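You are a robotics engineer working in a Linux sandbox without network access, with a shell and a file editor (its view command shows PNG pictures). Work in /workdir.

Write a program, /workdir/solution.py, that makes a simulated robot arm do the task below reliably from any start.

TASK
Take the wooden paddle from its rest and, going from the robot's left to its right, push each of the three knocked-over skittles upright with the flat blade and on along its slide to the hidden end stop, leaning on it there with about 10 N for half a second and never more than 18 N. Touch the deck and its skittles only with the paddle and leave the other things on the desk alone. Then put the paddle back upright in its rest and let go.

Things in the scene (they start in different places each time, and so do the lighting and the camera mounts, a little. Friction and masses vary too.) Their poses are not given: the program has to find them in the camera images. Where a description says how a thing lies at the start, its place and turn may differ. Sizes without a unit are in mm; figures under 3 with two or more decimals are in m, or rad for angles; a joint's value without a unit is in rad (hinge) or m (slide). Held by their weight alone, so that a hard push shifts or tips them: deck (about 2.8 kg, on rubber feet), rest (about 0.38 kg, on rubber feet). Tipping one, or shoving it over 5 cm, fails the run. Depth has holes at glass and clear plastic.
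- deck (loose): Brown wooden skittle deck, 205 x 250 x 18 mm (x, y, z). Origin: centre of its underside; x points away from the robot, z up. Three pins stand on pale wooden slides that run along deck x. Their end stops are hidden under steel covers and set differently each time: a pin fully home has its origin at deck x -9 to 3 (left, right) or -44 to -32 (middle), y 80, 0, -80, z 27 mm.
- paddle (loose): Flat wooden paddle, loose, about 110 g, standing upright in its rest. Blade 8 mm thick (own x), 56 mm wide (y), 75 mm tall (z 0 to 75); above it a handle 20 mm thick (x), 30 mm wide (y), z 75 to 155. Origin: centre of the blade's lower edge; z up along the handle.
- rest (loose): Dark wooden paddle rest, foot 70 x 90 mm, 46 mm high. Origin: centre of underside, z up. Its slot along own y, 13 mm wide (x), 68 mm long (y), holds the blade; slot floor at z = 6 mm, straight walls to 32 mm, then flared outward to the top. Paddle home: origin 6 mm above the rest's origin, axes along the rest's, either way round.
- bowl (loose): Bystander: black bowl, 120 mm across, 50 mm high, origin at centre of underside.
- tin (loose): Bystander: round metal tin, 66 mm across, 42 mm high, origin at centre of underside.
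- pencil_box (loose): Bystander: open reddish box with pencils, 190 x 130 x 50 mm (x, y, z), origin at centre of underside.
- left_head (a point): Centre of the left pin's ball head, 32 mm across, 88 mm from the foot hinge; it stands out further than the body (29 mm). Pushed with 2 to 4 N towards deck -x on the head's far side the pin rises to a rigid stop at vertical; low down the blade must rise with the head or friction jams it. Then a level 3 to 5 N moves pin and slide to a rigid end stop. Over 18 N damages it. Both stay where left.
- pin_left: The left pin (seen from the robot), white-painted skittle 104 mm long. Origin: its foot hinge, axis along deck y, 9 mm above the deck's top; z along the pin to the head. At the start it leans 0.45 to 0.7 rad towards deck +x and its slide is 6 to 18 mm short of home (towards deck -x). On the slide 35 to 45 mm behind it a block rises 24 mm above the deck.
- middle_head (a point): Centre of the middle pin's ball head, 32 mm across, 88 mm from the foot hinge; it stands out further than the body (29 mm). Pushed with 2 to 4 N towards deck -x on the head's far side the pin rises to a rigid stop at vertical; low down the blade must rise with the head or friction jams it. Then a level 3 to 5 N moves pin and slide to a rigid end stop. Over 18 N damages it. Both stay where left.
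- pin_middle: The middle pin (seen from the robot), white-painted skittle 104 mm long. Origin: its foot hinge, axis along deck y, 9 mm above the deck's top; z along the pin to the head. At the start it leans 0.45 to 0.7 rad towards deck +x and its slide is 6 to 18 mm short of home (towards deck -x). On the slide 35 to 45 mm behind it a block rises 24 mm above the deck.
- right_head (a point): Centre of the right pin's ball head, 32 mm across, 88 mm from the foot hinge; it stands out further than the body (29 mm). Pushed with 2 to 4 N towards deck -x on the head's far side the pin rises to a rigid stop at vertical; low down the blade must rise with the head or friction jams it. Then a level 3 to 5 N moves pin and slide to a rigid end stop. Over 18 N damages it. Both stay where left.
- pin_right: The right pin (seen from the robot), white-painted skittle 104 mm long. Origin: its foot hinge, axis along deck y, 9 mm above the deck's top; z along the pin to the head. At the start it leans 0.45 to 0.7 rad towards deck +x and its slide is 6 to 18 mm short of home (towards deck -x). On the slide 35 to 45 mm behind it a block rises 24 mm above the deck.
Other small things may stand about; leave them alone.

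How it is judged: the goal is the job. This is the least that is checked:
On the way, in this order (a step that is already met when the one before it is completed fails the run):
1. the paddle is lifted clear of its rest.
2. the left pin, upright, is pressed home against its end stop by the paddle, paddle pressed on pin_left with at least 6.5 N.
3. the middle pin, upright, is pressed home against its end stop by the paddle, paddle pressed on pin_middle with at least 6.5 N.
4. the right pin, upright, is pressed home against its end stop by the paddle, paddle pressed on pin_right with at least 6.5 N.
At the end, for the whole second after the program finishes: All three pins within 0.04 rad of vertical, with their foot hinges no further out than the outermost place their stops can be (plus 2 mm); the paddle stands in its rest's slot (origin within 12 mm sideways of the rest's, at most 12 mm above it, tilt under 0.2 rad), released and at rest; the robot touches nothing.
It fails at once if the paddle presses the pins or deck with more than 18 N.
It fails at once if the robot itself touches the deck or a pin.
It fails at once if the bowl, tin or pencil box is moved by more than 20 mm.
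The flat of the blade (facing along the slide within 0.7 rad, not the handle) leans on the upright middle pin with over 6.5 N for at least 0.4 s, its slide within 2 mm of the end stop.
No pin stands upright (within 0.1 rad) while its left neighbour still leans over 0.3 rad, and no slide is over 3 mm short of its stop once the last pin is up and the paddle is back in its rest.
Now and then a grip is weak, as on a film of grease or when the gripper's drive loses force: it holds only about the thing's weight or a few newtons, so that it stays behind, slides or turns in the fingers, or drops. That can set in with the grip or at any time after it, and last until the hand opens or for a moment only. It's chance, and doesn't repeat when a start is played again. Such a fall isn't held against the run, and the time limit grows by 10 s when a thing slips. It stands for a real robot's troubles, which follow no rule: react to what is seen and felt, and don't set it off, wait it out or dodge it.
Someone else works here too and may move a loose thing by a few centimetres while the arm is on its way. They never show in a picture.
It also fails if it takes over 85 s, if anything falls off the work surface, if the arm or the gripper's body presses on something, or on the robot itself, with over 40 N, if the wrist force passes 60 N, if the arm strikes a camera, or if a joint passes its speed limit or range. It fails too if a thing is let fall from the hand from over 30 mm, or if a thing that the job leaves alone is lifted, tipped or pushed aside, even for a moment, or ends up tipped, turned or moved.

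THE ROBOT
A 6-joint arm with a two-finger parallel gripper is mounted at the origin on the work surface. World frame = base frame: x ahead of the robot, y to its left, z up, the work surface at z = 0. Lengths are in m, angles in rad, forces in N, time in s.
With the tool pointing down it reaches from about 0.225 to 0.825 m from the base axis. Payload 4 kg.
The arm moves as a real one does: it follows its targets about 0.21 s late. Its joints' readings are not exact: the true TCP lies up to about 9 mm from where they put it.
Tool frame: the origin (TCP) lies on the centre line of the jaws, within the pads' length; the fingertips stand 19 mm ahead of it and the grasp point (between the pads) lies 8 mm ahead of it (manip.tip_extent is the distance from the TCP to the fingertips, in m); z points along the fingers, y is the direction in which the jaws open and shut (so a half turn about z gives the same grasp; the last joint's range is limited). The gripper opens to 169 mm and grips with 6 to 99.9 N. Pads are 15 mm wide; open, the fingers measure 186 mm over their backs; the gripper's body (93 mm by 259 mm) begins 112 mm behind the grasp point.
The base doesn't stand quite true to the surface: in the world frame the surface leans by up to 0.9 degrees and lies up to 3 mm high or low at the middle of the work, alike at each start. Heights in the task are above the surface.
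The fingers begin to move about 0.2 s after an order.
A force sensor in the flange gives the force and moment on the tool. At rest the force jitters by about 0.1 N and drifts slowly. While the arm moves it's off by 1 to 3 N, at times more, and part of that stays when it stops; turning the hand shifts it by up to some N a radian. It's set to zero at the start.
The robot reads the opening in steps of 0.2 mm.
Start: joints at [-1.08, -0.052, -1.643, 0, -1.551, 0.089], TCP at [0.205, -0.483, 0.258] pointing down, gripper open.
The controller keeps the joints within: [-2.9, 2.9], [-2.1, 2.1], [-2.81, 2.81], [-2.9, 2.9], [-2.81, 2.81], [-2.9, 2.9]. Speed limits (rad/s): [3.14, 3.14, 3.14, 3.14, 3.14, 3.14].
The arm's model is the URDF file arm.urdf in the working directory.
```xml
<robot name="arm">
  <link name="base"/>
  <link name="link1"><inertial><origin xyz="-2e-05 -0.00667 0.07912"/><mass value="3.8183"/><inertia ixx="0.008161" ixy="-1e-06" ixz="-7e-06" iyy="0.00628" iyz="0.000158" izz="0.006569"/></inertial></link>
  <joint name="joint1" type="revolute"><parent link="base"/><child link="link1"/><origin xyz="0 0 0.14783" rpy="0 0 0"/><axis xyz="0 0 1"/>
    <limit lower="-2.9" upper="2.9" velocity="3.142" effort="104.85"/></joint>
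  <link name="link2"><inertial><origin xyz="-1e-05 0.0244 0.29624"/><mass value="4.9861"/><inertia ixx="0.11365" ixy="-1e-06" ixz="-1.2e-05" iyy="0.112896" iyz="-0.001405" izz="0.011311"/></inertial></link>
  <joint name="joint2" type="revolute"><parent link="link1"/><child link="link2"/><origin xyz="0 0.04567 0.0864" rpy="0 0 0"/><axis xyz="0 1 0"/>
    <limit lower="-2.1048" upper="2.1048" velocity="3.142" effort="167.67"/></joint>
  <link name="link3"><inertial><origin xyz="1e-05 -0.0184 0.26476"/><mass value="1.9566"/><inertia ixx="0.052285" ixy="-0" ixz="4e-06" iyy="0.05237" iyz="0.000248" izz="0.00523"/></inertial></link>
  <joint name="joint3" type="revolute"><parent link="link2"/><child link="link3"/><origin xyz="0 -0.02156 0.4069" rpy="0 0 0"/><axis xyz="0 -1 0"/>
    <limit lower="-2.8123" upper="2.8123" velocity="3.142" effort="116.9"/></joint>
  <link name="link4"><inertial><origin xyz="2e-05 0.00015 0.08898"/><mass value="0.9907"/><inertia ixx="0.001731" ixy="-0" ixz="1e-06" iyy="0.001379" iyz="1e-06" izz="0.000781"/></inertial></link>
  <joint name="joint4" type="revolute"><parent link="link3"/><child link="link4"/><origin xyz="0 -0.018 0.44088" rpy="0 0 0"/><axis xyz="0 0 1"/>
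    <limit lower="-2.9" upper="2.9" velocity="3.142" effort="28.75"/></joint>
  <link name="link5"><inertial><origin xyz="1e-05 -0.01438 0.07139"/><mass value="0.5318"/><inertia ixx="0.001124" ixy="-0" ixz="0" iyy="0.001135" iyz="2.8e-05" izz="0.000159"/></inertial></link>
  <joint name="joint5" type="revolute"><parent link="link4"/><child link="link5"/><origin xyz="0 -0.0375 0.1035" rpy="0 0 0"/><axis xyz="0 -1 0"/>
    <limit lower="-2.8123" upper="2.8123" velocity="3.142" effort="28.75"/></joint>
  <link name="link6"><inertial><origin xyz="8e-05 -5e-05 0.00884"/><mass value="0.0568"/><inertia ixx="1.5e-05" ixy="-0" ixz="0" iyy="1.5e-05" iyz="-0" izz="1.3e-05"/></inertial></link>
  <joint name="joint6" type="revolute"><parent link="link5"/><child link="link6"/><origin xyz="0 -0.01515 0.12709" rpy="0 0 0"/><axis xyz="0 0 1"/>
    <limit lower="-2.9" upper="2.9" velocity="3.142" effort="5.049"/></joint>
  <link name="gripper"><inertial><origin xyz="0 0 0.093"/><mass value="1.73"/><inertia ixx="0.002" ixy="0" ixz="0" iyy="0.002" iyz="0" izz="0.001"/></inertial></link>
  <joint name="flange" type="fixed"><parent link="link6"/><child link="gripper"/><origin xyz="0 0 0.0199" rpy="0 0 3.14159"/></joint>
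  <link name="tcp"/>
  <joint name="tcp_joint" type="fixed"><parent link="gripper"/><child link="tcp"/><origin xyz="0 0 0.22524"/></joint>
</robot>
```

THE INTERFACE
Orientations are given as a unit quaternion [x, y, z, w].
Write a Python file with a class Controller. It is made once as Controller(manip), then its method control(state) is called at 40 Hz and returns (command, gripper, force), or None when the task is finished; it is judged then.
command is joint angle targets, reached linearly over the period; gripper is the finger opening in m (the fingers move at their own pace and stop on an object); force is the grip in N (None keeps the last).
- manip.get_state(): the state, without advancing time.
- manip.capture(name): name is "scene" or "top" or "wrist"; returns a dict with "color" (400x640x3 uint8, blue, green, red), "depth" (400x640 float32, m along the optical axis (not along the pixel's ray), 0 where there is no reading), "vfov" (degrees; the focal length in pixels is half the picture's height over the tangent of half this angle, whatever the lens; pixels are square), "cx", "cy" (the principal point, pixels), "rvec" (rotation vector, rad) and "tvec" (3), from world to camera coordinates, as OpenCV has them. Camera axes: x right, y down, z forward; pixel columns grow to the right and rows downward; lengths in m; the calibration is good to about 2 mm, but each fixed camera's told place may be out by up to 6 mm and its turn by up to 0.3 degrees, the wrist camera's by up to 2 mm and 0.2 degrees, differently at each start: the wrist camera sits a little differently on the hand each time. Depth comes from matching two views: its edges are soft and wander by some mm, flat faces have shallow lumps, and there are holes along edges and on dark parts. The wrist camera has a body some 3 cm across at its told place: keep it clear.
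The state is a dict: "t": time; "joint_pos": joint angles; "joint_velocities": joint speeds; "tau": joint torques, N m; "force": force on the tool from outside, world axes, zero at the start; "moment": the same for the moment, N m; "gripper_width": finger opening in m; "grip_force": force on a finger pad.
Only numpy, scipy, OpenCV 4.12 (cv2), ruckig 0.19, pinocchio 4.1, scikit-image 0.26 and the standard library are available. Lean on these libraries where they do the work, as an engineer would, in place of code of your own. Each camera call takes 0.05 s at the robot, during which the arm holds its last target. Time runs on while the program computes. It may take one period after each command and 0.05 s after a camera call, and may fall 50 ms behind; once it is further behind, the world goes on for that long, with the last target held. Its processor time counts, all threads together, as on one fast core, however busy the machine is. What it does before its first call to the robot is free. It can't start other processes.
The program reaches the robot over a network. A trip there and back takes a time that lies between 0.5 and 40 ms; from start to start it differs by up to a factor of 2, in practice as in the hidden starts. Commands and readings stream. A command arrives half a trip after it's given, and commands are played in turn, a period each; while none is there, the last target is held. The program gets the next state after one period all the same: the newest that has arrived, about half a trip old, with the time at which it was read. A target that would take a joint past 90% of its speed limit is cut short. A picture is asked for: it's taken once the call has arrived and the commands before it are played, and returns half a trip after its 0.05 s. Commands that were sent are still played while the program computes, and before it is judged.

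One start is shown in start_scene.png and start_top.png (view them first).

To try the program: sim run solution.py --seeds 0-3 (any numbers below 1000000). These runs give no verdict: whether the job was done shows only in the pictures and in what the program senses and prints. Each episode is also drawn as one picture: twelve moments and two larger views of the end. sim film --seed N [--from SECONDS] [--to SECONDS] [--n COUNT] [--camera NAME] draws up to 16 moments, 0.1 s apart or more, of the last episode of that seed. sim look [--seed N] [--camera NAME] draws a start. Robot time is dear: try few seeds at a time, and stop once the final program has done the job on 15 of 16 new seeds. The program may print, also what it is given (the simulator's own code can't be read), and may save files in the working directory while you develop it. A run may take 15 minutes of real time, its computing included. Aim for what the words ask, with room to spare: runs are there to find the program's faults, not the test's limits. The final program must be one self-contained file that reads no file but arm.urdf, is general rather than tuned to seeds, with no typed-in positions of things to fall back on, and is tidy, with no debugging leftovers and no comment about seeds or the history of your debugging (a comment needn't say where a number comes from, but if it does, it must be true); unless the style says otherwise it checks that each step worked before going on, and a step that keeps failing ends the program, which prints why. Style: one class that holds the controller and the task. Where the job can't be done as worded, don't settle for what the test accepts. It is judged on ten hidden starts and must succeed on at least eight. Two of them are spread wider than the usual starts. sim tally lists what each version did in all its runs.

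View /workdir/start_scene.png

View /workdir/start_top.png

```bash
cd /workdir; ls -la; cat arm.urdf; sim --help; sim run --help; sim look --help; sim film --help; nproc; python -V
```

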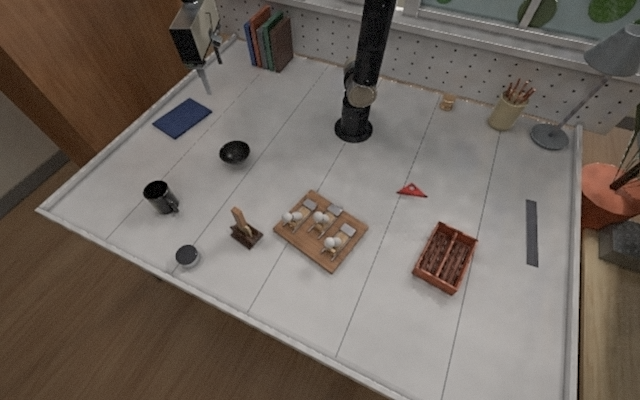

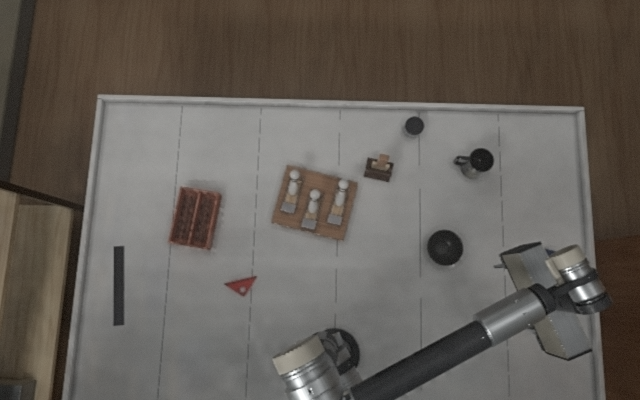

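```text
total 672
drwxr-xr-x  3 agent agent   4096 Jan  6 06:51 .
drwxr-xr-x 23 root  root    4096 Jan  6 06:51 ..
-rw-r--r--  1 agent agent   3042 Jan  1  1970 arm.urdf
drwxr-xr-x  2 agent agent   4096 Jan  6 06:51 pics
-rw-r--r--  1 agent agent 360110 Jan  1  1970 start_scene.png
-rw-r--r--  1 agent agent 308363 Jan  1  1970 start_top.png
<robot name="arm">
  <link name="base"/>
  <link name="link1"><inertial><origin xyz="-2e-05 -0.00667 0.07912"/><mass value="3.8183"/><inertia ixx="0.008161" ixy="-1e-06" ixz="-7e-06" iyy="0.00628" iyz="0.000158" izz="0.006569"/></inertial></link>
  <joint name="joint1" type="revolute"><parent link="base"/><child link="link1"/><origin xyz="0 0 0.14783" rpy="0 0 0"/><axis xyz="0 0 1"/>
    <limit lower="-2.9" upper="2.9" velocity="3.142" effort="104.85"/></joint>
  <link name="link2"><inertial><origin xyz="-1e-05 0.0244 0.29624"/><mass value="4.9861"/><inertia ixx="0.11365" ixy="-1e-06" ixz="-1.2e-05" iyy="0.112896" iyz="-0.001405" izz="0.011311"/></inertial></link>
  <joint name="joint2" type="revolute"><parent link="link1"/><child link="link2"/><origin xyz="0 0.04567 0.0864" rpy="0 0 0"/><axis xyz="0 1 0"/>
    <limit lower="-2.1048" upper="2.1048" velocity="3.142" effort="167.67"/></joint>
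  <link name="link3"><inertial><origin xyz="1e-05 -0.0184 0.26476"/><mass value="1.9566"/><inertia ixx="0.052285" ixy="-0" ixz="4e-06" iyy="0.05237" iyz="0.000248" izz="0.00523"/></inertial></link>
  <joint name="joint3" type="revolute"><parent link="link2"/><child link="link3"/><origin xyz="0 -0.02156 0.4069" rpy="0 0 0"/><axis xyz="0 -1 0"/>
    <limit lower="-2.8123" upper="2.8123" velocity="3.142" effort="116.9"/></joint>
  <link name="link4"><inertial><origin xyz="2e-05 0.00015 0.08898"/><mass value="0.9907"/><inertia ixx="0.001731" ixy="-0" ixz="1e-06" iyy="0.001379" iyz="1e-06" izz="0.000781"/></inertial></link>
  <joint name="joint4" type="revolute"><parent link="link3"/><child link="link4"/><origin xyz="0 -0.018 0.44088" rpy="0 0 0"/><axis xyz="0 0 1"/>
    <limit lower="-2.9" upper="2.9" velocity="3.142" effort="28.75"/></joint>
  <link name="link5"><inertial><origin xyz="1e-05 -0.01438 0.07139"/><mass value="0.5318"/><inertia ixx="0.001124" ixy="-0" ixz="0" iyy="0.001135" iyz="2.8e-05" izz="0.000159"/></inertial></link>
  <joint name="joint5" type="revolute"><parent link="link4"/><child link="link5"/><origin xyz="0 -0.0375 0.1035" rpy="0 0 0"/><axis xyz="0 -1 0"/>
    <limit lower="-2.8123" upper="2.8123" velocity="3.142" effort="28.75"/></joint>
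  <link name="link6"><inertial><origin xyz="8e-05 -5e-05 0.00884"/><mass value="0.0568"/><inertia ixx="1.5e-05" ixy="-0" ixz="0" iyy="1.5e-05" iyz="-0" izz="1.3e-05"/></inertial></link>
  <joint name="joint6" type="revolute"><parent link="link5"/><child link="link6"/><origin xyz="0 -0.01515 0.12709" rpy="0 0 0"/><axis xyz="0 0 1"/>
    <limit lower="-2.9" upper="2.9" velocity="3.142" effort="5.049"/></joint>
  <link name="gripper"><inertial><origin xyz="0 0 0.093"/><mass value="1.73"/><inertia ixx="0.002" ixy="0" ixz="0" iyy="0.002" iyz="0" izz="0.001"/></inertial></link>
  <joint name="flange" type="fixed"><parent link="link6"/><child link="gripper"/><origin xyz="0 0 0.0199" rpy="0 0 3.14159"/></joint>
  <link name="tcp"/>
  <joint name="tcp_joint" type="fixed"><parent link="gripper"/><child link="tcp"/><origin xyz="0 0 0.22524"/></joint>
</robot>usage: sim [-h] {run,look,film,tally} ...

positional arguments:
  {run,look,film,tally}

options:
  -h, --help            show this help message and exit
usage: sim run [-h] [--seeds SEEDS] [--film] program

positional arguments:
  program

options:
  -h, --help     show this help message and exit
  --seeds SEEDS
  --film
usage: sim look [-h] [--seed SEED] [--camera CAMERA]

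options:
  -h, --help       show this help message and exit
  --seed SEED
  --camera CAMERA
usage: sim film [-h] [--seed SEED] [--from START] [--to STOP] [--n N]
                [--camera CAMERA]

options:
  -h, --help       show this help message and exit
  --seed SEED
  --from START
  --to STOP
  --n N
  --camera CAMERA
4
Python 3.13.15
```

```bash
cd /workdir; for s in 1 2 3 4 5 6; do sim look --seed $s --camera top; done; sim look --seed 1 --camera wrist; sim look --seed 1 --camera scene; ls pics; python -c "import matplotlib; print('mpl')"; python -c "import pinocchio, ruckig, cv2, skimage; print('ok')"
```

```text
picture: /workdir/pics/look_1.png
picture: /workdir/pics/look_2.png
picture: /workdir/pics/look_3.png
picture: /workdir/pics/look_4.png
picture: /workdir/pics/look_5.png
picture: /workdir/pics/look_6.png
picture: /workdir/pics/look_7.png
picture: /workdir/pics/look_8.png
look_1.png
look_2.png
look_3.png
look_4.png
look_5.png
look_6.png
look_7.png
look_8.png
ok
Traceback (most recent call last):
  File "<string>", line 1, in <module>
    import matplotlib; print('mpl')
    ^^^^^^^^^^^^^^^^^
ModuleNotFoundError: No module named 'matplotlib'
```

```bash
cd /workdir; python -c "
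import cv2,numpy as np
im=[cv2.resize(cv2.imread(f'pics/look_{i}.png'),(640,400)) for i in range(1,9)]
print(cv2.imread('pics/look_1.png').shape)
cv2.imwrite('m.png',np.vstack([np.hstack(im[i:i+2]) for i in range(0,8,2)]))"
```

View /workdir/m.png

```text
(400, 640, 3)
```

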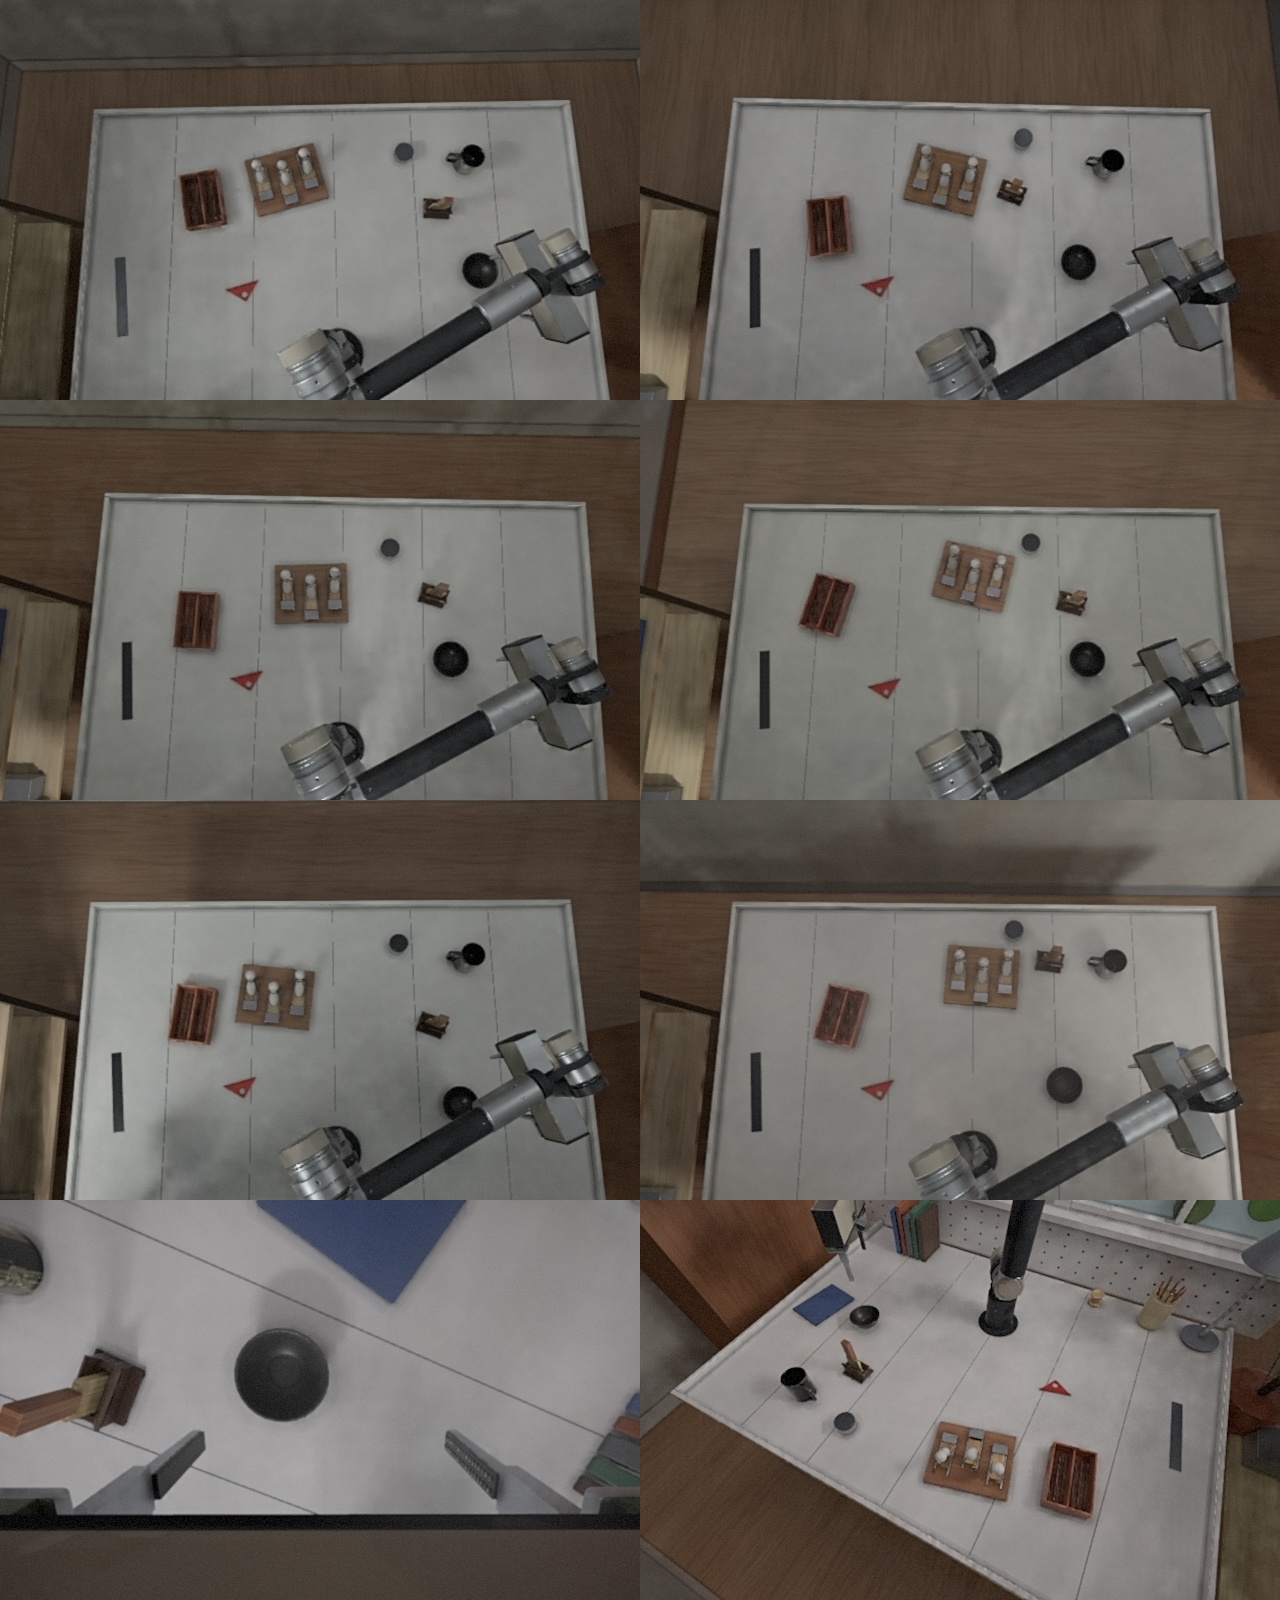

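```bash
cd /workdir; mkdir -p data; cat > probe0.py <<'E'
import numpy as np, pickle, time, os
class Controller:
    def __init__(s, m):
        s.m=m
        d={n:m.capture(n) for n in ('top','scene','wrist')}
        d['state']=m.get_state()
        print(d['state'], m.tip_extent, [a for a in dir(m) if not a.startswith('_')])
        for n in ('top','scene','wrist'): print(n,{k:v for k,v in d[n].items() if k not in('color','depth')})
        pickle.dump(d,open('data/start_%d.pkl'%time.time_ns(),'wb'))
    def control(s, st): return None
E
sim run probe0.py --seeds 1-4; ls data
```

```text
seed 1: ran (1.46 s)
  peaks (forces smoothed over 0.04 s; joint_speed as a share of its limit): {'wrist_N': 0.03, 'joint_speed': 0.0}
  printed:
    {'t': 0.1583, 'joint_pos': array([-1.07873664, -0.05253054, -1.64323   ,  0.00348542, -1.5492018 ,
            0.08876898]), 'joint_velocities': array([ 0.00040131,  0.00038771,  0.00136696, -0.00065944, -0.00036898,
           -0.00035347]), 'tau': array([ 5.15363853e-02, -2.43750091e+01,  2.66803354e+01, -1.35142898e+00,
            2.09072255e-02,  1.20568112e-01]), 'force': array([-0.00993445,  0.2020489 , -0.05312303]), 'moment': array([-0.00076905, -0.0046589 , -0.00213858]), 'grip_force': 0.0, 'gripper_width': 0.16917600000000002} 0.019 ['PlanningError', 'capture', 'get_state', 'tip_extent']
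    top {'vfov': 48.50612101502198, 'cx': 323.09234563272287, 'cy': 204.6985725968048, 'rvec': array([ 2.09411446, -2.13976832,  0.1791502 ]), 'tvec': array([0.05891593, 0.48171249, 1.45043604])}
    scene {'vfov': 65.44480651704455, 'cx': 317.9989576849598, 'cy': 202.0663972046992, 'rvec': array([ 1.42899708,  2.36930529, -0.65498078]), 'tvec': array([ 0.16317519, -0.33278019,  1.28105646])}
    wrist {'vfov': 61.82669912904953, 'cx': 321.4199924988874, 'cy': 201.38142092732033, 'rvec': array([-0.61555312,  3.01488302,  0.36318291]), 'tvec': array([0.00631583, 0.48022165, 0.59276241])}
seed 2: ran (1.47 s)
  peaks (forces smoothed over 0.04 s; joint_speed as a share of its limit): {'wrist_N': 0.03, 'joint_speed': 0.0}
  printed:
    {'t': 0.1667, 'joint_pos': array([-1.07870415, -0.05252268, -1.64324055,  0.00351003, -1.54920867,
            0.08876849]), 'joint_velocities': array([-0.00123318,  0.00059913,  0.00206116,  0.00016483, -0.00151405,
            0.00021462]), 'tau': array([-1.72584159e-02, -2.43637520e+01,  2.66807149e+01, -1.41370654e+00,
            6.59741451e-03,  1.11511297e-01]), 'force': array([-0.03985462,  0.00850763, -0.07648663]), 'moment': array([ 0.00150159, -0.00394135, -0.00014997]), 'grip_force': 0.0, 'gripper_width': 0.16917600000000002} 0.019 ['PlanningError', 'capture', 'get_state', 'tip_extent']
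    top {'vfov': 48.50612101502198, 'cx': 323.09234563272287, 'cy': 204.6985725968048, 'rvec': array([ 2.14601484, -2.1133279 ,  0.2038028 ]), 'tvec': array([0.0259971 , 0.49158492, 1.45591891])}
    scene {'vfov': 65.44480651704455, 'cx': 317.9989576849598, 'cy': 202.0663972046992, 'rvec': array([ 1.37799676,  2.41475317, -0.69377639]), 'tvec': array([ 0.21426018, -0.3235375 ,  1.3116247 ])}
    wrist {'vfov': 61.82669912904953, 'cx': 321.4199924988874, 'cy': 201.38142092732033, 'rvec': array([-0.61555312,  3.01488302,  0.36318291]), 'tvec': array([0.00631692, 0.48022187, 0.59276195])}
seed 3: ran (1.47 s)
  peaks (forces smoothed over 0.04 s; joint_speed as a share of its limit): {'wrist_N': 0.03, 'joint_speed': 0.0}
  printed:
    {'t': 0.1667, 'joint_pos': array([-1.07873005, -0.05251612, -1.64323726,  0.00350057, -1.54920934,
            0.0887993 ]), 'joint_velocities': array([-4.99425029e-05,  6.25604335e-04, -8.74644414e-05,  2.32914182e-04,
           -1.14042166e-03,  5.74891516e-04]), 'tau': array([ 1.40271252e-01, -2.44162307e+01,  2.66690269e+01, -1.33235569e+00,
            1.59052412e-02,  9.17610045e-02]), 'force': array([-0.21618631, -0.05423499, -0.05745183]), 'moment': array([0.00596752, 0.00114158, 0.00061161]), 'grip_force': 0.0, 'gripper_width': 0.16917600000000002} 0.019 ['PlanningError', 'capture', 'get_state', 'tip_extent']
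    top {'vfov': 48.50612101502198, 'cx': 323.09234563272287, 'cy': 204.6985725968048, 'rvec': array([ 2.15396192, -2.10754128,  0.14837858]), 'tvec': array([0.04746528, 0.46847521, 1.46525315])}
    scene {'vfov': 65.44480651704455, 'cx': 317.9989576849598, 'cy': 202.0663972046992, 'rvec': array([ 1.39313108,  2.40461456, -0.67682632]), 'tvec': array([ 0.20706171, -0.32726067,  1.30852986])}
    wrist {'vfov': 61.82669912904953, 'cx': 321.4199924988874, 'cy': 201.38142092732033, 'rvec': array([-0.61555312,  3.01488302,  0.36318291]), 'tvec': array([0.0063157 , 0.48022178, 0.59276259])}
seed 4: ran (1.46 s)
  peaks (forces smoothed over 0.04 s; joint_speed as a share of its limit): {'wrist_N': 0.03, 'joint_speed': 0.0}
  printed:
    {'t': 0.1583, 'joint_pos': array([-1.07873719, -0.05252406, -1.64322143,  0.00349812, -1.54921586,
            0.08875725]), 'joint_velocities': array([-0.00035303,  0.00057734,  0.0006332 , -0.001282  , -0.00018903,
            0.00042087]), 'tau': array([  0.05948017, -24.3207482 ,  26.69517017,  -1.294896  ,
             0.06766503,   0.11532759]), 'force': array([-0.04191747, -0.27026483, -0.0319557 ]), 'moment': array([-0.003568  , -0.0063801 , -0.00538561]), 'grip_force': 0.0, 'gripper_width': 0.16917600000000002} 0.019 ['PlanningError', 'capture', 'get_state', 'tip_extent']
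    top {'vfov': 48.50612101502198, 'cx': 323.09234563272287, 'cy': 204.6985725968048, 'rvec': array([ 2.12292482, -2.10264153,  0.1719272 ]), 'tvec': array([0.04665546, 0.48644912, 1.45262926])}
    scene {'vfov': 65.44480651704455, 'cx': 317.9989576849598, 'cy': 202.0663972046992, 'rvec': array([ 1.40880934,  2.36881131, -0.69428678]), 'tvec': array([ 0.15962347, -0.30991394,  1.32339358])}
    wrist {'vfov': 61.82669912904953, 'cx': 321.4199924988874, 'cy': 201.38142092732033, 'rvec': array([-0.61555312,  3.01488302,  0.36318291]), 'tvec': array([0.00631575, 0.48022156, 0.59276239])}
4 run
start_1799218316953608849.pkl
start_1799218316953627849.pkl
start_1799218316969804110.pkl
start_1799218317338970854.pkl
```

```bash
cd /workdir; cat > util.py <<'E'
import numpy as np, cv2, pickle, glob, pinocchio as pin
np.set_printoptions(precision=4,suppress=True,linewidth=160)
M=pin.buildModelFromUrdf('arm.urdf'); D=M.createData(); F=M.getFrameId('tcp')
def fk(q):
    pin.framesForwardKinematics(M,D,np.array(q)); return D.oMf[F].homogeneous.copy()
def campose(c):
    R=cv2.Rodrigues(np.array(c['rvec']))[0]; T=np.eye(4); T[:3,:3]=R.T; T[:3,3]=-R.T@c['tvec']; return T
def cloud(c):
    f=200/np.tan(np.radians(c['vfov'])/2); v,u=np.mgrid[:400,:640]; z=c['depth']
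    P=np.stack([(u-c['cx'])*z/f,(v-c['cy'])*z/f,z],-1); T=campose(c)
    return P@T[:3,:3].T+T[:3,3]
def hm(z,lo,hi,valid):
    im=cv2.applyColorMap(np.clip((z-lo)/(hi-lo)*255,0,255).astype(np.uint8),cv2.COLORMAP_TURBO); im[~valid]=0; return im
E
python -c "
from util import *
d=pickle.load(open(sorted(glob.glob('data/start*'))[0],'rb'))
T=fk(d['state']['joint_pos']); print(T); print(np.linalg.inv(T)@campose(d['wrist']))
rows=[]
for n in ('top','scene','wrist'):
    c=d[n]; print(n,campose(c)); P=cloud(c)
    rows.append(np.hstack([c['color'],hm(P[...,2],-.02,.18,c['depth']>0)]))
cv2.imwrite('m.png',np.vstack(rows))
print(d['wrist']['depth'][d['wrist']['depth']>0].min())
"
```

View /workdir/m.png

```text
[[ 0.3924 -0.9198  0.0039  0.2075]
 [-0.9198 -0.3924  0.0002 -0.4828]
 [ 0.0013 -0.0036 -1.      0.2573]
 [ 0.      0.      0.      1.    ]]
[[-0.0009 -0.9713 -0.2379  0.0816]
 [ 1.     -0.0007 -0.0011 -0.003 ]
 [ 0.0009 -0.2379  0.9713 -0.2049]
 [ 0.      0.      0.      1.    ]]
top [[ 0.0231 -0.9874  0.1566  0.232 ]
 [-0.9996 -0.0202  0.0202  0.0274]
 [-0.0167 -0.157  -0.9875  1.5212]
 [ 0.      0.      0.      1.    ]]
scene [[-0.4955  0.7372 -0.4594  0.945 ]
 [ 0.8685  0.4251 -0.2548  0.2927]
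 [ 0.0074 -0.5253 -0.8509  0.94  ]
 [ 0.      0.      0.      1.    ]]
wrist [[-0.9202 -0.3814 -0.0885  0.2414]
 [-0.3915  0.8936  0.2194 -0.5567]
 [-0.0046  0.2366 -0.9716  0.4624]
 [ 0.      0.      0.      1.    ]]
0.061760996
```

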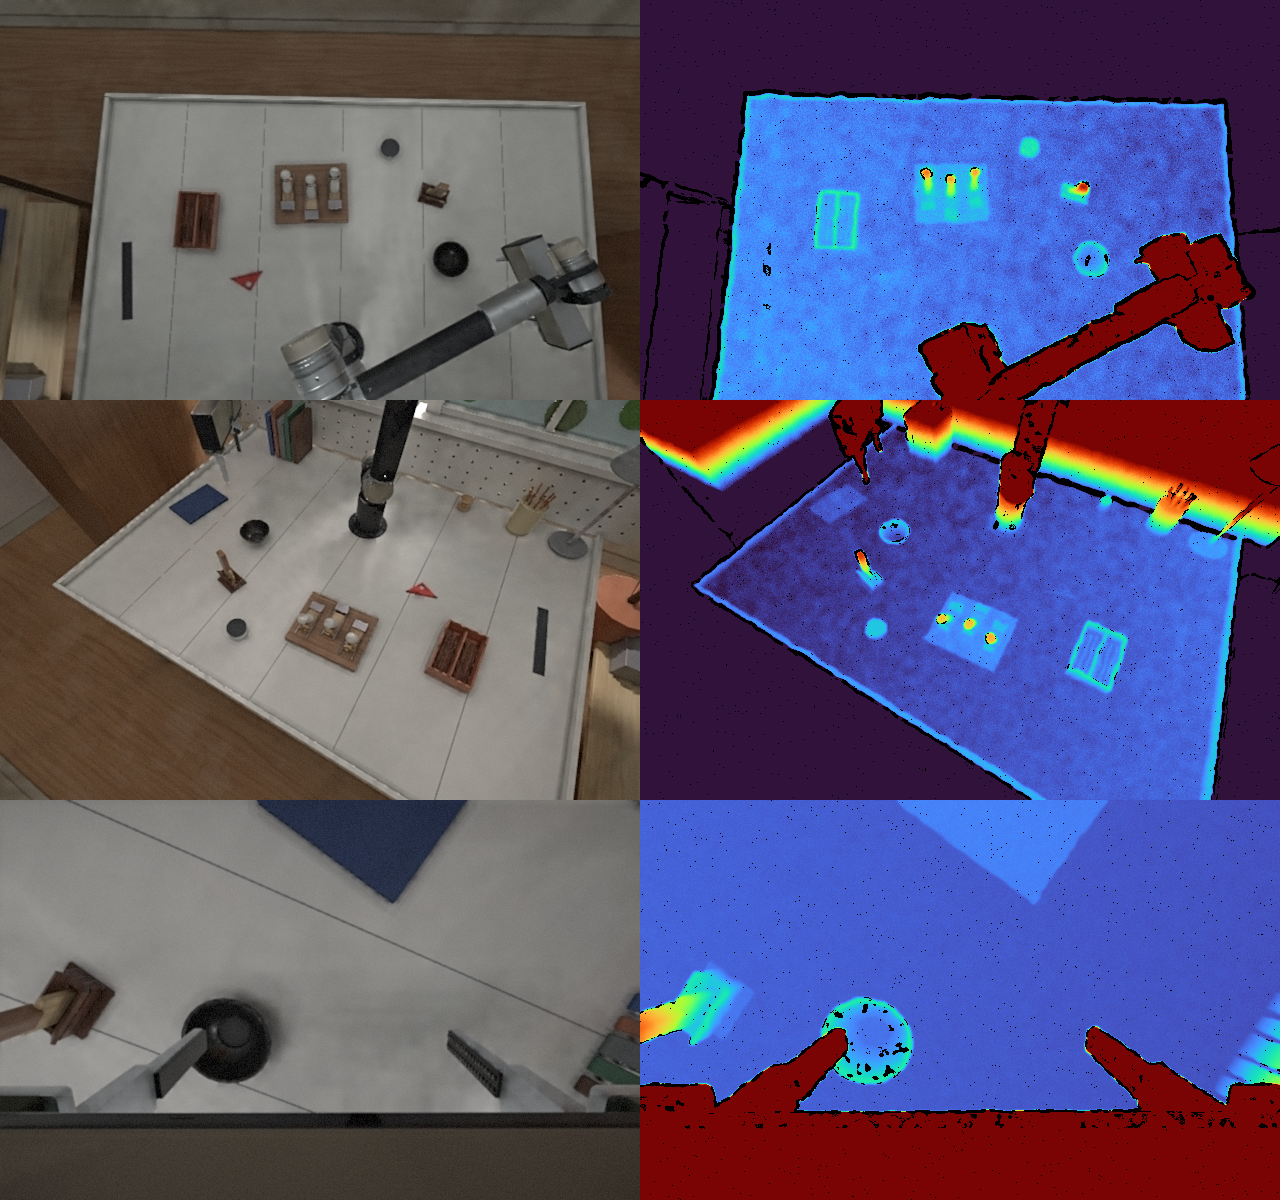

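```bash
cd /workdir; cat > probe1.py <<'E'
import numpy as np, pickle, time, cv2, pinocchio as pin
from scipy.spatial.transform import Rotation as Rot
from scipy import ndimage as ni
class Controller:
    def __init__(s, m):
        s.m=m; s.M=pin.buildModelFromUrdf('arm.urdf'); s.D=s.M.createData(); s.F=s.M.getFrameId('tcp')
        s.st=m.get_state(); s.q=np.array(s.st['joint_pos']); s.w=0.169; s.f=60; s.g=s.task(); s.log=[]; s.pics={}
    def fk(s,q):
        pin.framesForwardKinematics(s.M,s.D,q); return s.D.oMf[s.F].homogeneous.copy()
    def ik(s,T,q):
        q=q.copy()
        for i in range(30):
            e=pin.log6(pin.SE3(np.linalg.inv(s.fk(q))@T)).vector
            if np.linalg.norm(e)<1e-6: break
            q+=np.linalg.solve(pin.computeFrameJacobian(s.M,s.D,q,s.F),e)
        return q
    def pose(s,p,yaw):
        T=np.eye(4); T[:3,:3]=Rot.from_euler('ZX',[yaw,np.pi]).as_matrix(); T[:3,3]=p; return T
    def move(s,T,dur):
        A=s.fk(s.q); r=Rot.from_matrix(A[:3,:3].T@T[:3,:3]).as_rotvec(); n=int(dur*40)
        for i in range(1,n+1):
            u=i/n; u=u**3*(10-15*u+6*u*u); B=np.eye(4); B[:3,:3]=A[:3,:3]@Rot.from_rotvec(r*u).as_matrix(); B[:3,3]=A[:3,3]*(1-u)+T[:3,3]*u
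            s.q=s.ik(B,s.q); yield
    def wait(s,t):
        for i in range(int(t*40)): yield
    def cap(s,key,n='wrist'):
        c=s.m.capture(n); c['q']=s.m.get_state()['joint_pos']; s.pics[key]=c
        R=cv2.Rodrigues(np.array(c['rvec']))[0]
        f=200/np.tan(np.radians(c['vfov'])/2); v,u=np.mgrid[:400,:640]; z=c['depth']
        return (np.stack([(u-c['cx'])*z/f,(v-c['cy'])*z/f,z],-1)-c['tvec'])@R
    def task(s):
        P=s.cap('top','top'); s.cap('scene','scene')
        ws=(P[...,0]>.3)&(P[...,0]<.85)&(P[...,1]>-.42)&(P[...,1]<.4)
        h=np.median(P[ws&(P[...,2]>.125)&(P[...,2]<.17)&(P[...,1]<-.1)&(P[...,0]>.4)],0)
        d=np.median(P[ws&(P[...,2]>.085)&(P[...,2]<.125)&(P[...,1]>h[1]+.05)],0); print(h,d)
        yield from s.move(s.pose([h[0],h[1],.23],-np.pi/2),2); yield from s.wait(.6); s.cap('h1')
        yield from s.move(s.pose([h[0],h[1],.19],-np.pi/2),.6); yield from s.wait(.6); s.cap('h2')
        yield from s.move(s.pose([h[0],h[1],.3],-np.pi/2),.8); yield from s.wait(.6); s.cap('h3')
        yield from s.move(s.pose([d[0],d[1],.28],-np.pi/2),1.5); yield from s.wait(.6); s.cap('d1')
        pickle.dump((s.log,s.pics),open('data/p1_%d.pkl'%time.time_ns(),'wb'))
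    def control(s, st):
        s.st=st; s.log.append((st,s.q.copy()))
        try: next(s.g)
        except StopIteration: return None
        return s.q,s.w,s.f
E
sim run probe1.py --seeds 2-3; python -c "
from util import *
for i,f in enumerate(sorted(glob.glob('data/p1*'))):
  log,p=pickle.load(open(f,'rb'))
  rows=[]
  for n in ('h1','h2','h3','d1'):
    c=p[n]; P=cloud(c)
    rows.append(np.hstack([c['color'],hm(P[...,2],-.02,.18,c['depth']>0)]))
  cv2.imwrite(f'm{i}.png',np.vstack(rows))
for st,q in log[::6]: print(round(st['t'],2),fk(q)[:3,3]*1000,(fk(st['joint_pos'])-fk(q))[:3,3]*1000,st['force'],st['moment'])
"
```

View /workdir/m0.png

```text
seed 2: ran (8.96 s)
  peaks (forces smoothed over 0.04 s; joint_speed as a share of its limit): {'wrist_N': 1.74, 'joint_speed': 0.41}
  printed:
    [ 0.54378707 -0.13288305  0.1487601 ] [0.62166324 0.09141411 0.10550545]
seed 3: ran (8.96 s)
  peaks (forces smoothed over 0.04 s; joint_speed as a share of its limit): {'wrist_N': 2.34, 'joint_speed': 0.31}; upsets: ['deck was moved 25 mm at 6.6 s']
  printed:
    [ 0.51192974 -0.318444    0.14778038] [0.54833617 0.09768556 0.10673375]
seed 2 drawn, picture: /workdir/pics/film_6_2.png
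seed 3 drawn, picture: /workdir/pics/film_6_3.png
2 run
0.0 [ 207.4748 -482.7683  257.2995] [0. 0. 0.] [0. 0. 0.] [-0.0001  0.0009  0.0007]
0.26 [ 208.7381 -481.4529  257.1968] [-1.2753 -1.3309  0.1344] [ 0.0705 -0.2319 -0.1946] [ 0.0036  0.0074 -0.0016]
0.41 [ 216.4247 -473.4572  256.5731] [-8.2034 -8.9778  1.4738] [-0.1338 -0.111  -0.4077] [-0.0127  0.0139  0.0092]
0.56 [ 234.0175 -455.1544  255.145 ] [-20.3816 -22.0557   3.411 ] [-0.844  -1.047  -0.0181] [-0.0614  0.0535  0.0079]
0.71 [ 262.3206 -425.709   252.8475] [-34.0754 -36.4637   3.977 ] [-0.4183 -1.0785  0.9384] [-0.0673  0.0848  0.0128]
0.86 [ 300.0305 -386.4772  249.7865] [-47.0938 -50.8524   5.1499] [-0.0086 -1.5276 -0.0705] [-0.0668  0.0688  0.0182]
1.01 [ 344.3112 -340.4094  246.1921] [-56.9385 -62.2037   6.1179] [-0.8138 -1.2309  0.7506] [-0.0503  0.0585  0.0146]
1.16 [ 391.3693 -291.4521  242.3722] [-62.1619 -68.7072   6.6654] [-0.9332 -1.3159  0.5617] [-0.0173  0.0288  0.0087]
1.31 [ 437.0281 -243.9506  238.6659] [-62.2492 -69.1082   7.2729] [-0.0862 -2.3208  0.777 ] [-0.0566 -0.0761  0.0081]
1.46 [ 477.3025 -202.0509  235.3968] [-57.9869 -61.6282   5.1993] [ 0.4465 -0.6741 -1.4203] [-0.0074  0.0039  0.0074]
1.61 [ 508.9735 -169.1016  232.8259] [-48.2834 -50.6973   4.4087] [ 1.1294 -0.5006 -0.2501] [ 0.0654 -0.0807  0.0223]
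1.76 [ 530.163  -147.057   231.1059] [-35.3809 -35.9586   3.3173] [ 1.1513 -1.2124 -0.7334] [ 0.0979 -0.103   0.0019]
1.91 [ 540.9082 -135.8781  230.2337] [-21.4117 -20.1556   2.0355] [-0.2941 -0.4315  1.0989] [ 0.1043 -0.096   0.01  ]
2.06 [ 543.7364 -132.9357  230.0041] [-9.4741 -6.8796  0.9244] [ 0.2303 -0.7841 -1.0012] [ 0.1193 -0.0948  0.0144]
2.21 [ 543.7871 -132.883   230.    ] [-2.8872 -1.1902  0.4418] [-0.6927 -0.2348  0.1581] [ 0.0501 -0.0653  0.0132]
2.36 [ 543.7871 -132.883   230.    ] [-0.8907 -0.2163  0.2111] [-0.9958 -0.7283  0.3425] [ 0.0291 -0.034   0.0171]
2.51 [ 543.7871 -132.883   230.    ] [-0.3307 -0.2052  0.0915] [-0.6046 -0.8148 -0.1754] [ 0.0304 -0.0296  0.0149]
2.66 [ 543.7871 -132.883   230.    ] [-0.1546 -0.2065  0.0146] [-0.7824 -0.78   -0.4002] [ 0.0248 -0.0325  0.0149]
2.88 [ 543.7865 -132.883   228.5803] [-0.0608 -0.1039  1.3981] [-0.5444 -0.9532 -0.1862] [ 0.018  -0.0286  0.0126]
3.02 [ 543.7871 -132.883   216.1352] [ 0.9239 -0.1844 13.6921] [-0.4718 -1.4252  0.0364] [ 0.0503 -0.0098  0.0194]
3.17 [ 543.7871 -132.883   198.3951] [ 1.5872 -0.3383 23.4506] [ 0.0329 -1.5018  1.12  ] [ 0.0322 -0.0118  0.0202]
3.33 [ 543.7869 -132.883   190.2035] [ 0.6217 -0.1646 15.5392] [ 0.2039 -1.2333  0.1876] [ 0.0229 -0.0149  0.0122]
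3.48 [ 543.7871 -132.883   190.    ] [ 0.016  -0.0638  4.5169] [-0.6291 -1.1296 -0.0445] [ 0.0379 -0.0109  0.021 ]
3.62 [ 543.7871 -132.883   190.    ] [ 0.0537 -0.0678  1.1587] [ 0.111  -1.6176  0.5955] [ 0.0375 -0.0073  0.0241]
3.77 [ 543.7871 -132.883   190.    ] [ 0.1066 -0.087   0.459 ] [-0.5075 -1.0555  0.8084] [ 0.032  -0.0092  0.0189]
3.92 [ 543.7871 -132.883   190.    ] [ 0.0753 -0.0832  0.2423] [-0.311  -0.9431  1.1756] [ 0.0363 -0.0125  0.0172]
4.13 [ 543.7862 -132.8829  191.7658] [ 0.0309 -0.0726 -1.6442] [-0.2804 -1.0385  1.1587] [ 0.0356 -0.0025  0.0133]
4.28 [ 543.7871 -132.883   209.8007] [ -0.3599  -0.0079 -19.6596] [ 0.5646 -0.8074  0.2756] [ 0.0378 -0.0322  0.0182]
4.43 [ 543.7871 -132.883   245.    ] [ -1.3566   0.1457 -43.9078] [-1.0267 -0.4146 -1.8805] [ 0.0236 -0.015   0.0028]
4.58 [ 543.7871 -132.883   280.1993] [ -0.074   -0.0542 -49.8443] [-0.5978 -0.6802 -0.6264] [ 0.0273 -0.042   0.0045]
4.73 [ 543.7871 -132.883   298.2343] [  0.6354  -0.1663 -34.2769] [ 0.6367 -0.8414  1.6048] [ 0.0295 -0.0332  0.0086]
4.88 [ 543.7871 -132.883   300.    ] [  0.6437  -0.1779 -12.4971] [ 0.7892 -1.4443  1.5887] [ 0.0375 -0.0144  0.0159]
5.03 [ 543.7871 -132.883   300.    ] [ 0.146  -0.0877 -3.605 ] [-0.7351 -0.3051 -0.9438] [ 0.0172 -0.0318  0.0091]
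5.18 [ 543.7871 -132.883   300.    ] [-0.1039 -0.0528 -1.3046] [-0.1793 -1.1075 -0.4801] [ 0.0256 -0.0277  0.0122]
5.33 [ 543.7871 -132.883   300.    ] [-0.1061 -0.0494 -0.6516] [-0.5253 -1.0669 -0.1968] [ 0.0261 -0.0235  0.0143]
5.55 [ 543.8145 -132.8041  299.993 ] [-0.085  -0.15   -0.1673] [-0.8312 -1.1151 -0.0167] [ 0.0281 -0.027   0.0163]
5.7 [ 545.2835 -128.573   299.6157] [-1.477  -4.2314  0.3048] [-0.6124 -1.186   0.5188] [ 0.0067 -0.0171  0.015 ]
5.85 [ 550.5408 -113.4311  298.2655] [ -6.026  -16.935    1.8665] [-0.8139 -1.8041  0.2088] [ 0.004  -0.0127  0.0134]
6.0 [560.1314 -85.8083 295.8025] [-12.5945 -33.5259   4.3509] [-0.7692 -2.0721  0.0541] [-0.0631  0.0127  0.0125]
6.15 [573.1054 -48.4411 292.4705] [-17.4331 -47.5269   5.2052] [-0.5457 -0.9418 -0.269 ] [-0.0466 -0.0175  0.0102]
6.3 [587.578   -6.7574 288.7537] [-19.8447 -56.211    5.8697] [ 0.3811 -2.4345 -0.2733] [-0.0021 -0.0137  0.0318]
6.45 [601.2909  32.7382 285.232 ] [-19.4515 -56.629    5.9008] [-0.753  -1.1805  0.3539] [ 0.0031 -0.0242  0.0116]
6.6 [612.1726  64.0793 282.4374] [-16.0539 -46.465    5.1419] [-1.1918 -0.8234 -0.4588] [ 0.172  -0.0388  0.0284]
6.75 [618.8991  83.4529 280.7099] [-11.3936 -31.853    3.7594] [0.9131 0.0425 0.017 ] [ 0.1128 -0.0533  0.0107]
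6.9 [621.4547  90.8144 280.0534] [ -5.9772 -15.6427   2.037 ] [-0.7148 -0.3576 -0.4052] [ 0.1288 -0.0679  0.0157]
7.05 [621.6632  91.4141 280.    ] [-1.9987 -4.6571  0.6795] [-0.4511 -0.564  -0.0818] [ 0.1028 -0.0493  0.012 ]
7.2 [621.6632  91.4141 280.    ] [-0.489  -1.226   0.2292] [-1.212  -0.8083  0.3761] [ 0.0509 -0.0331  0.0121]
7.35 [621.6632  91.4141 280.    ] [-0.0831 -0.5556  0.144 ] [-1.3531 -0.5611  0.1069] [ 0.0348 -0.0294  0.0112]
7.5 [621.6632  91.4141 280.    ] [ 0.0133 -0.3293  0.0876] [-1.3147 -0.7144  0.1464] [ 0.0416 -0.0295  0.0068]
```

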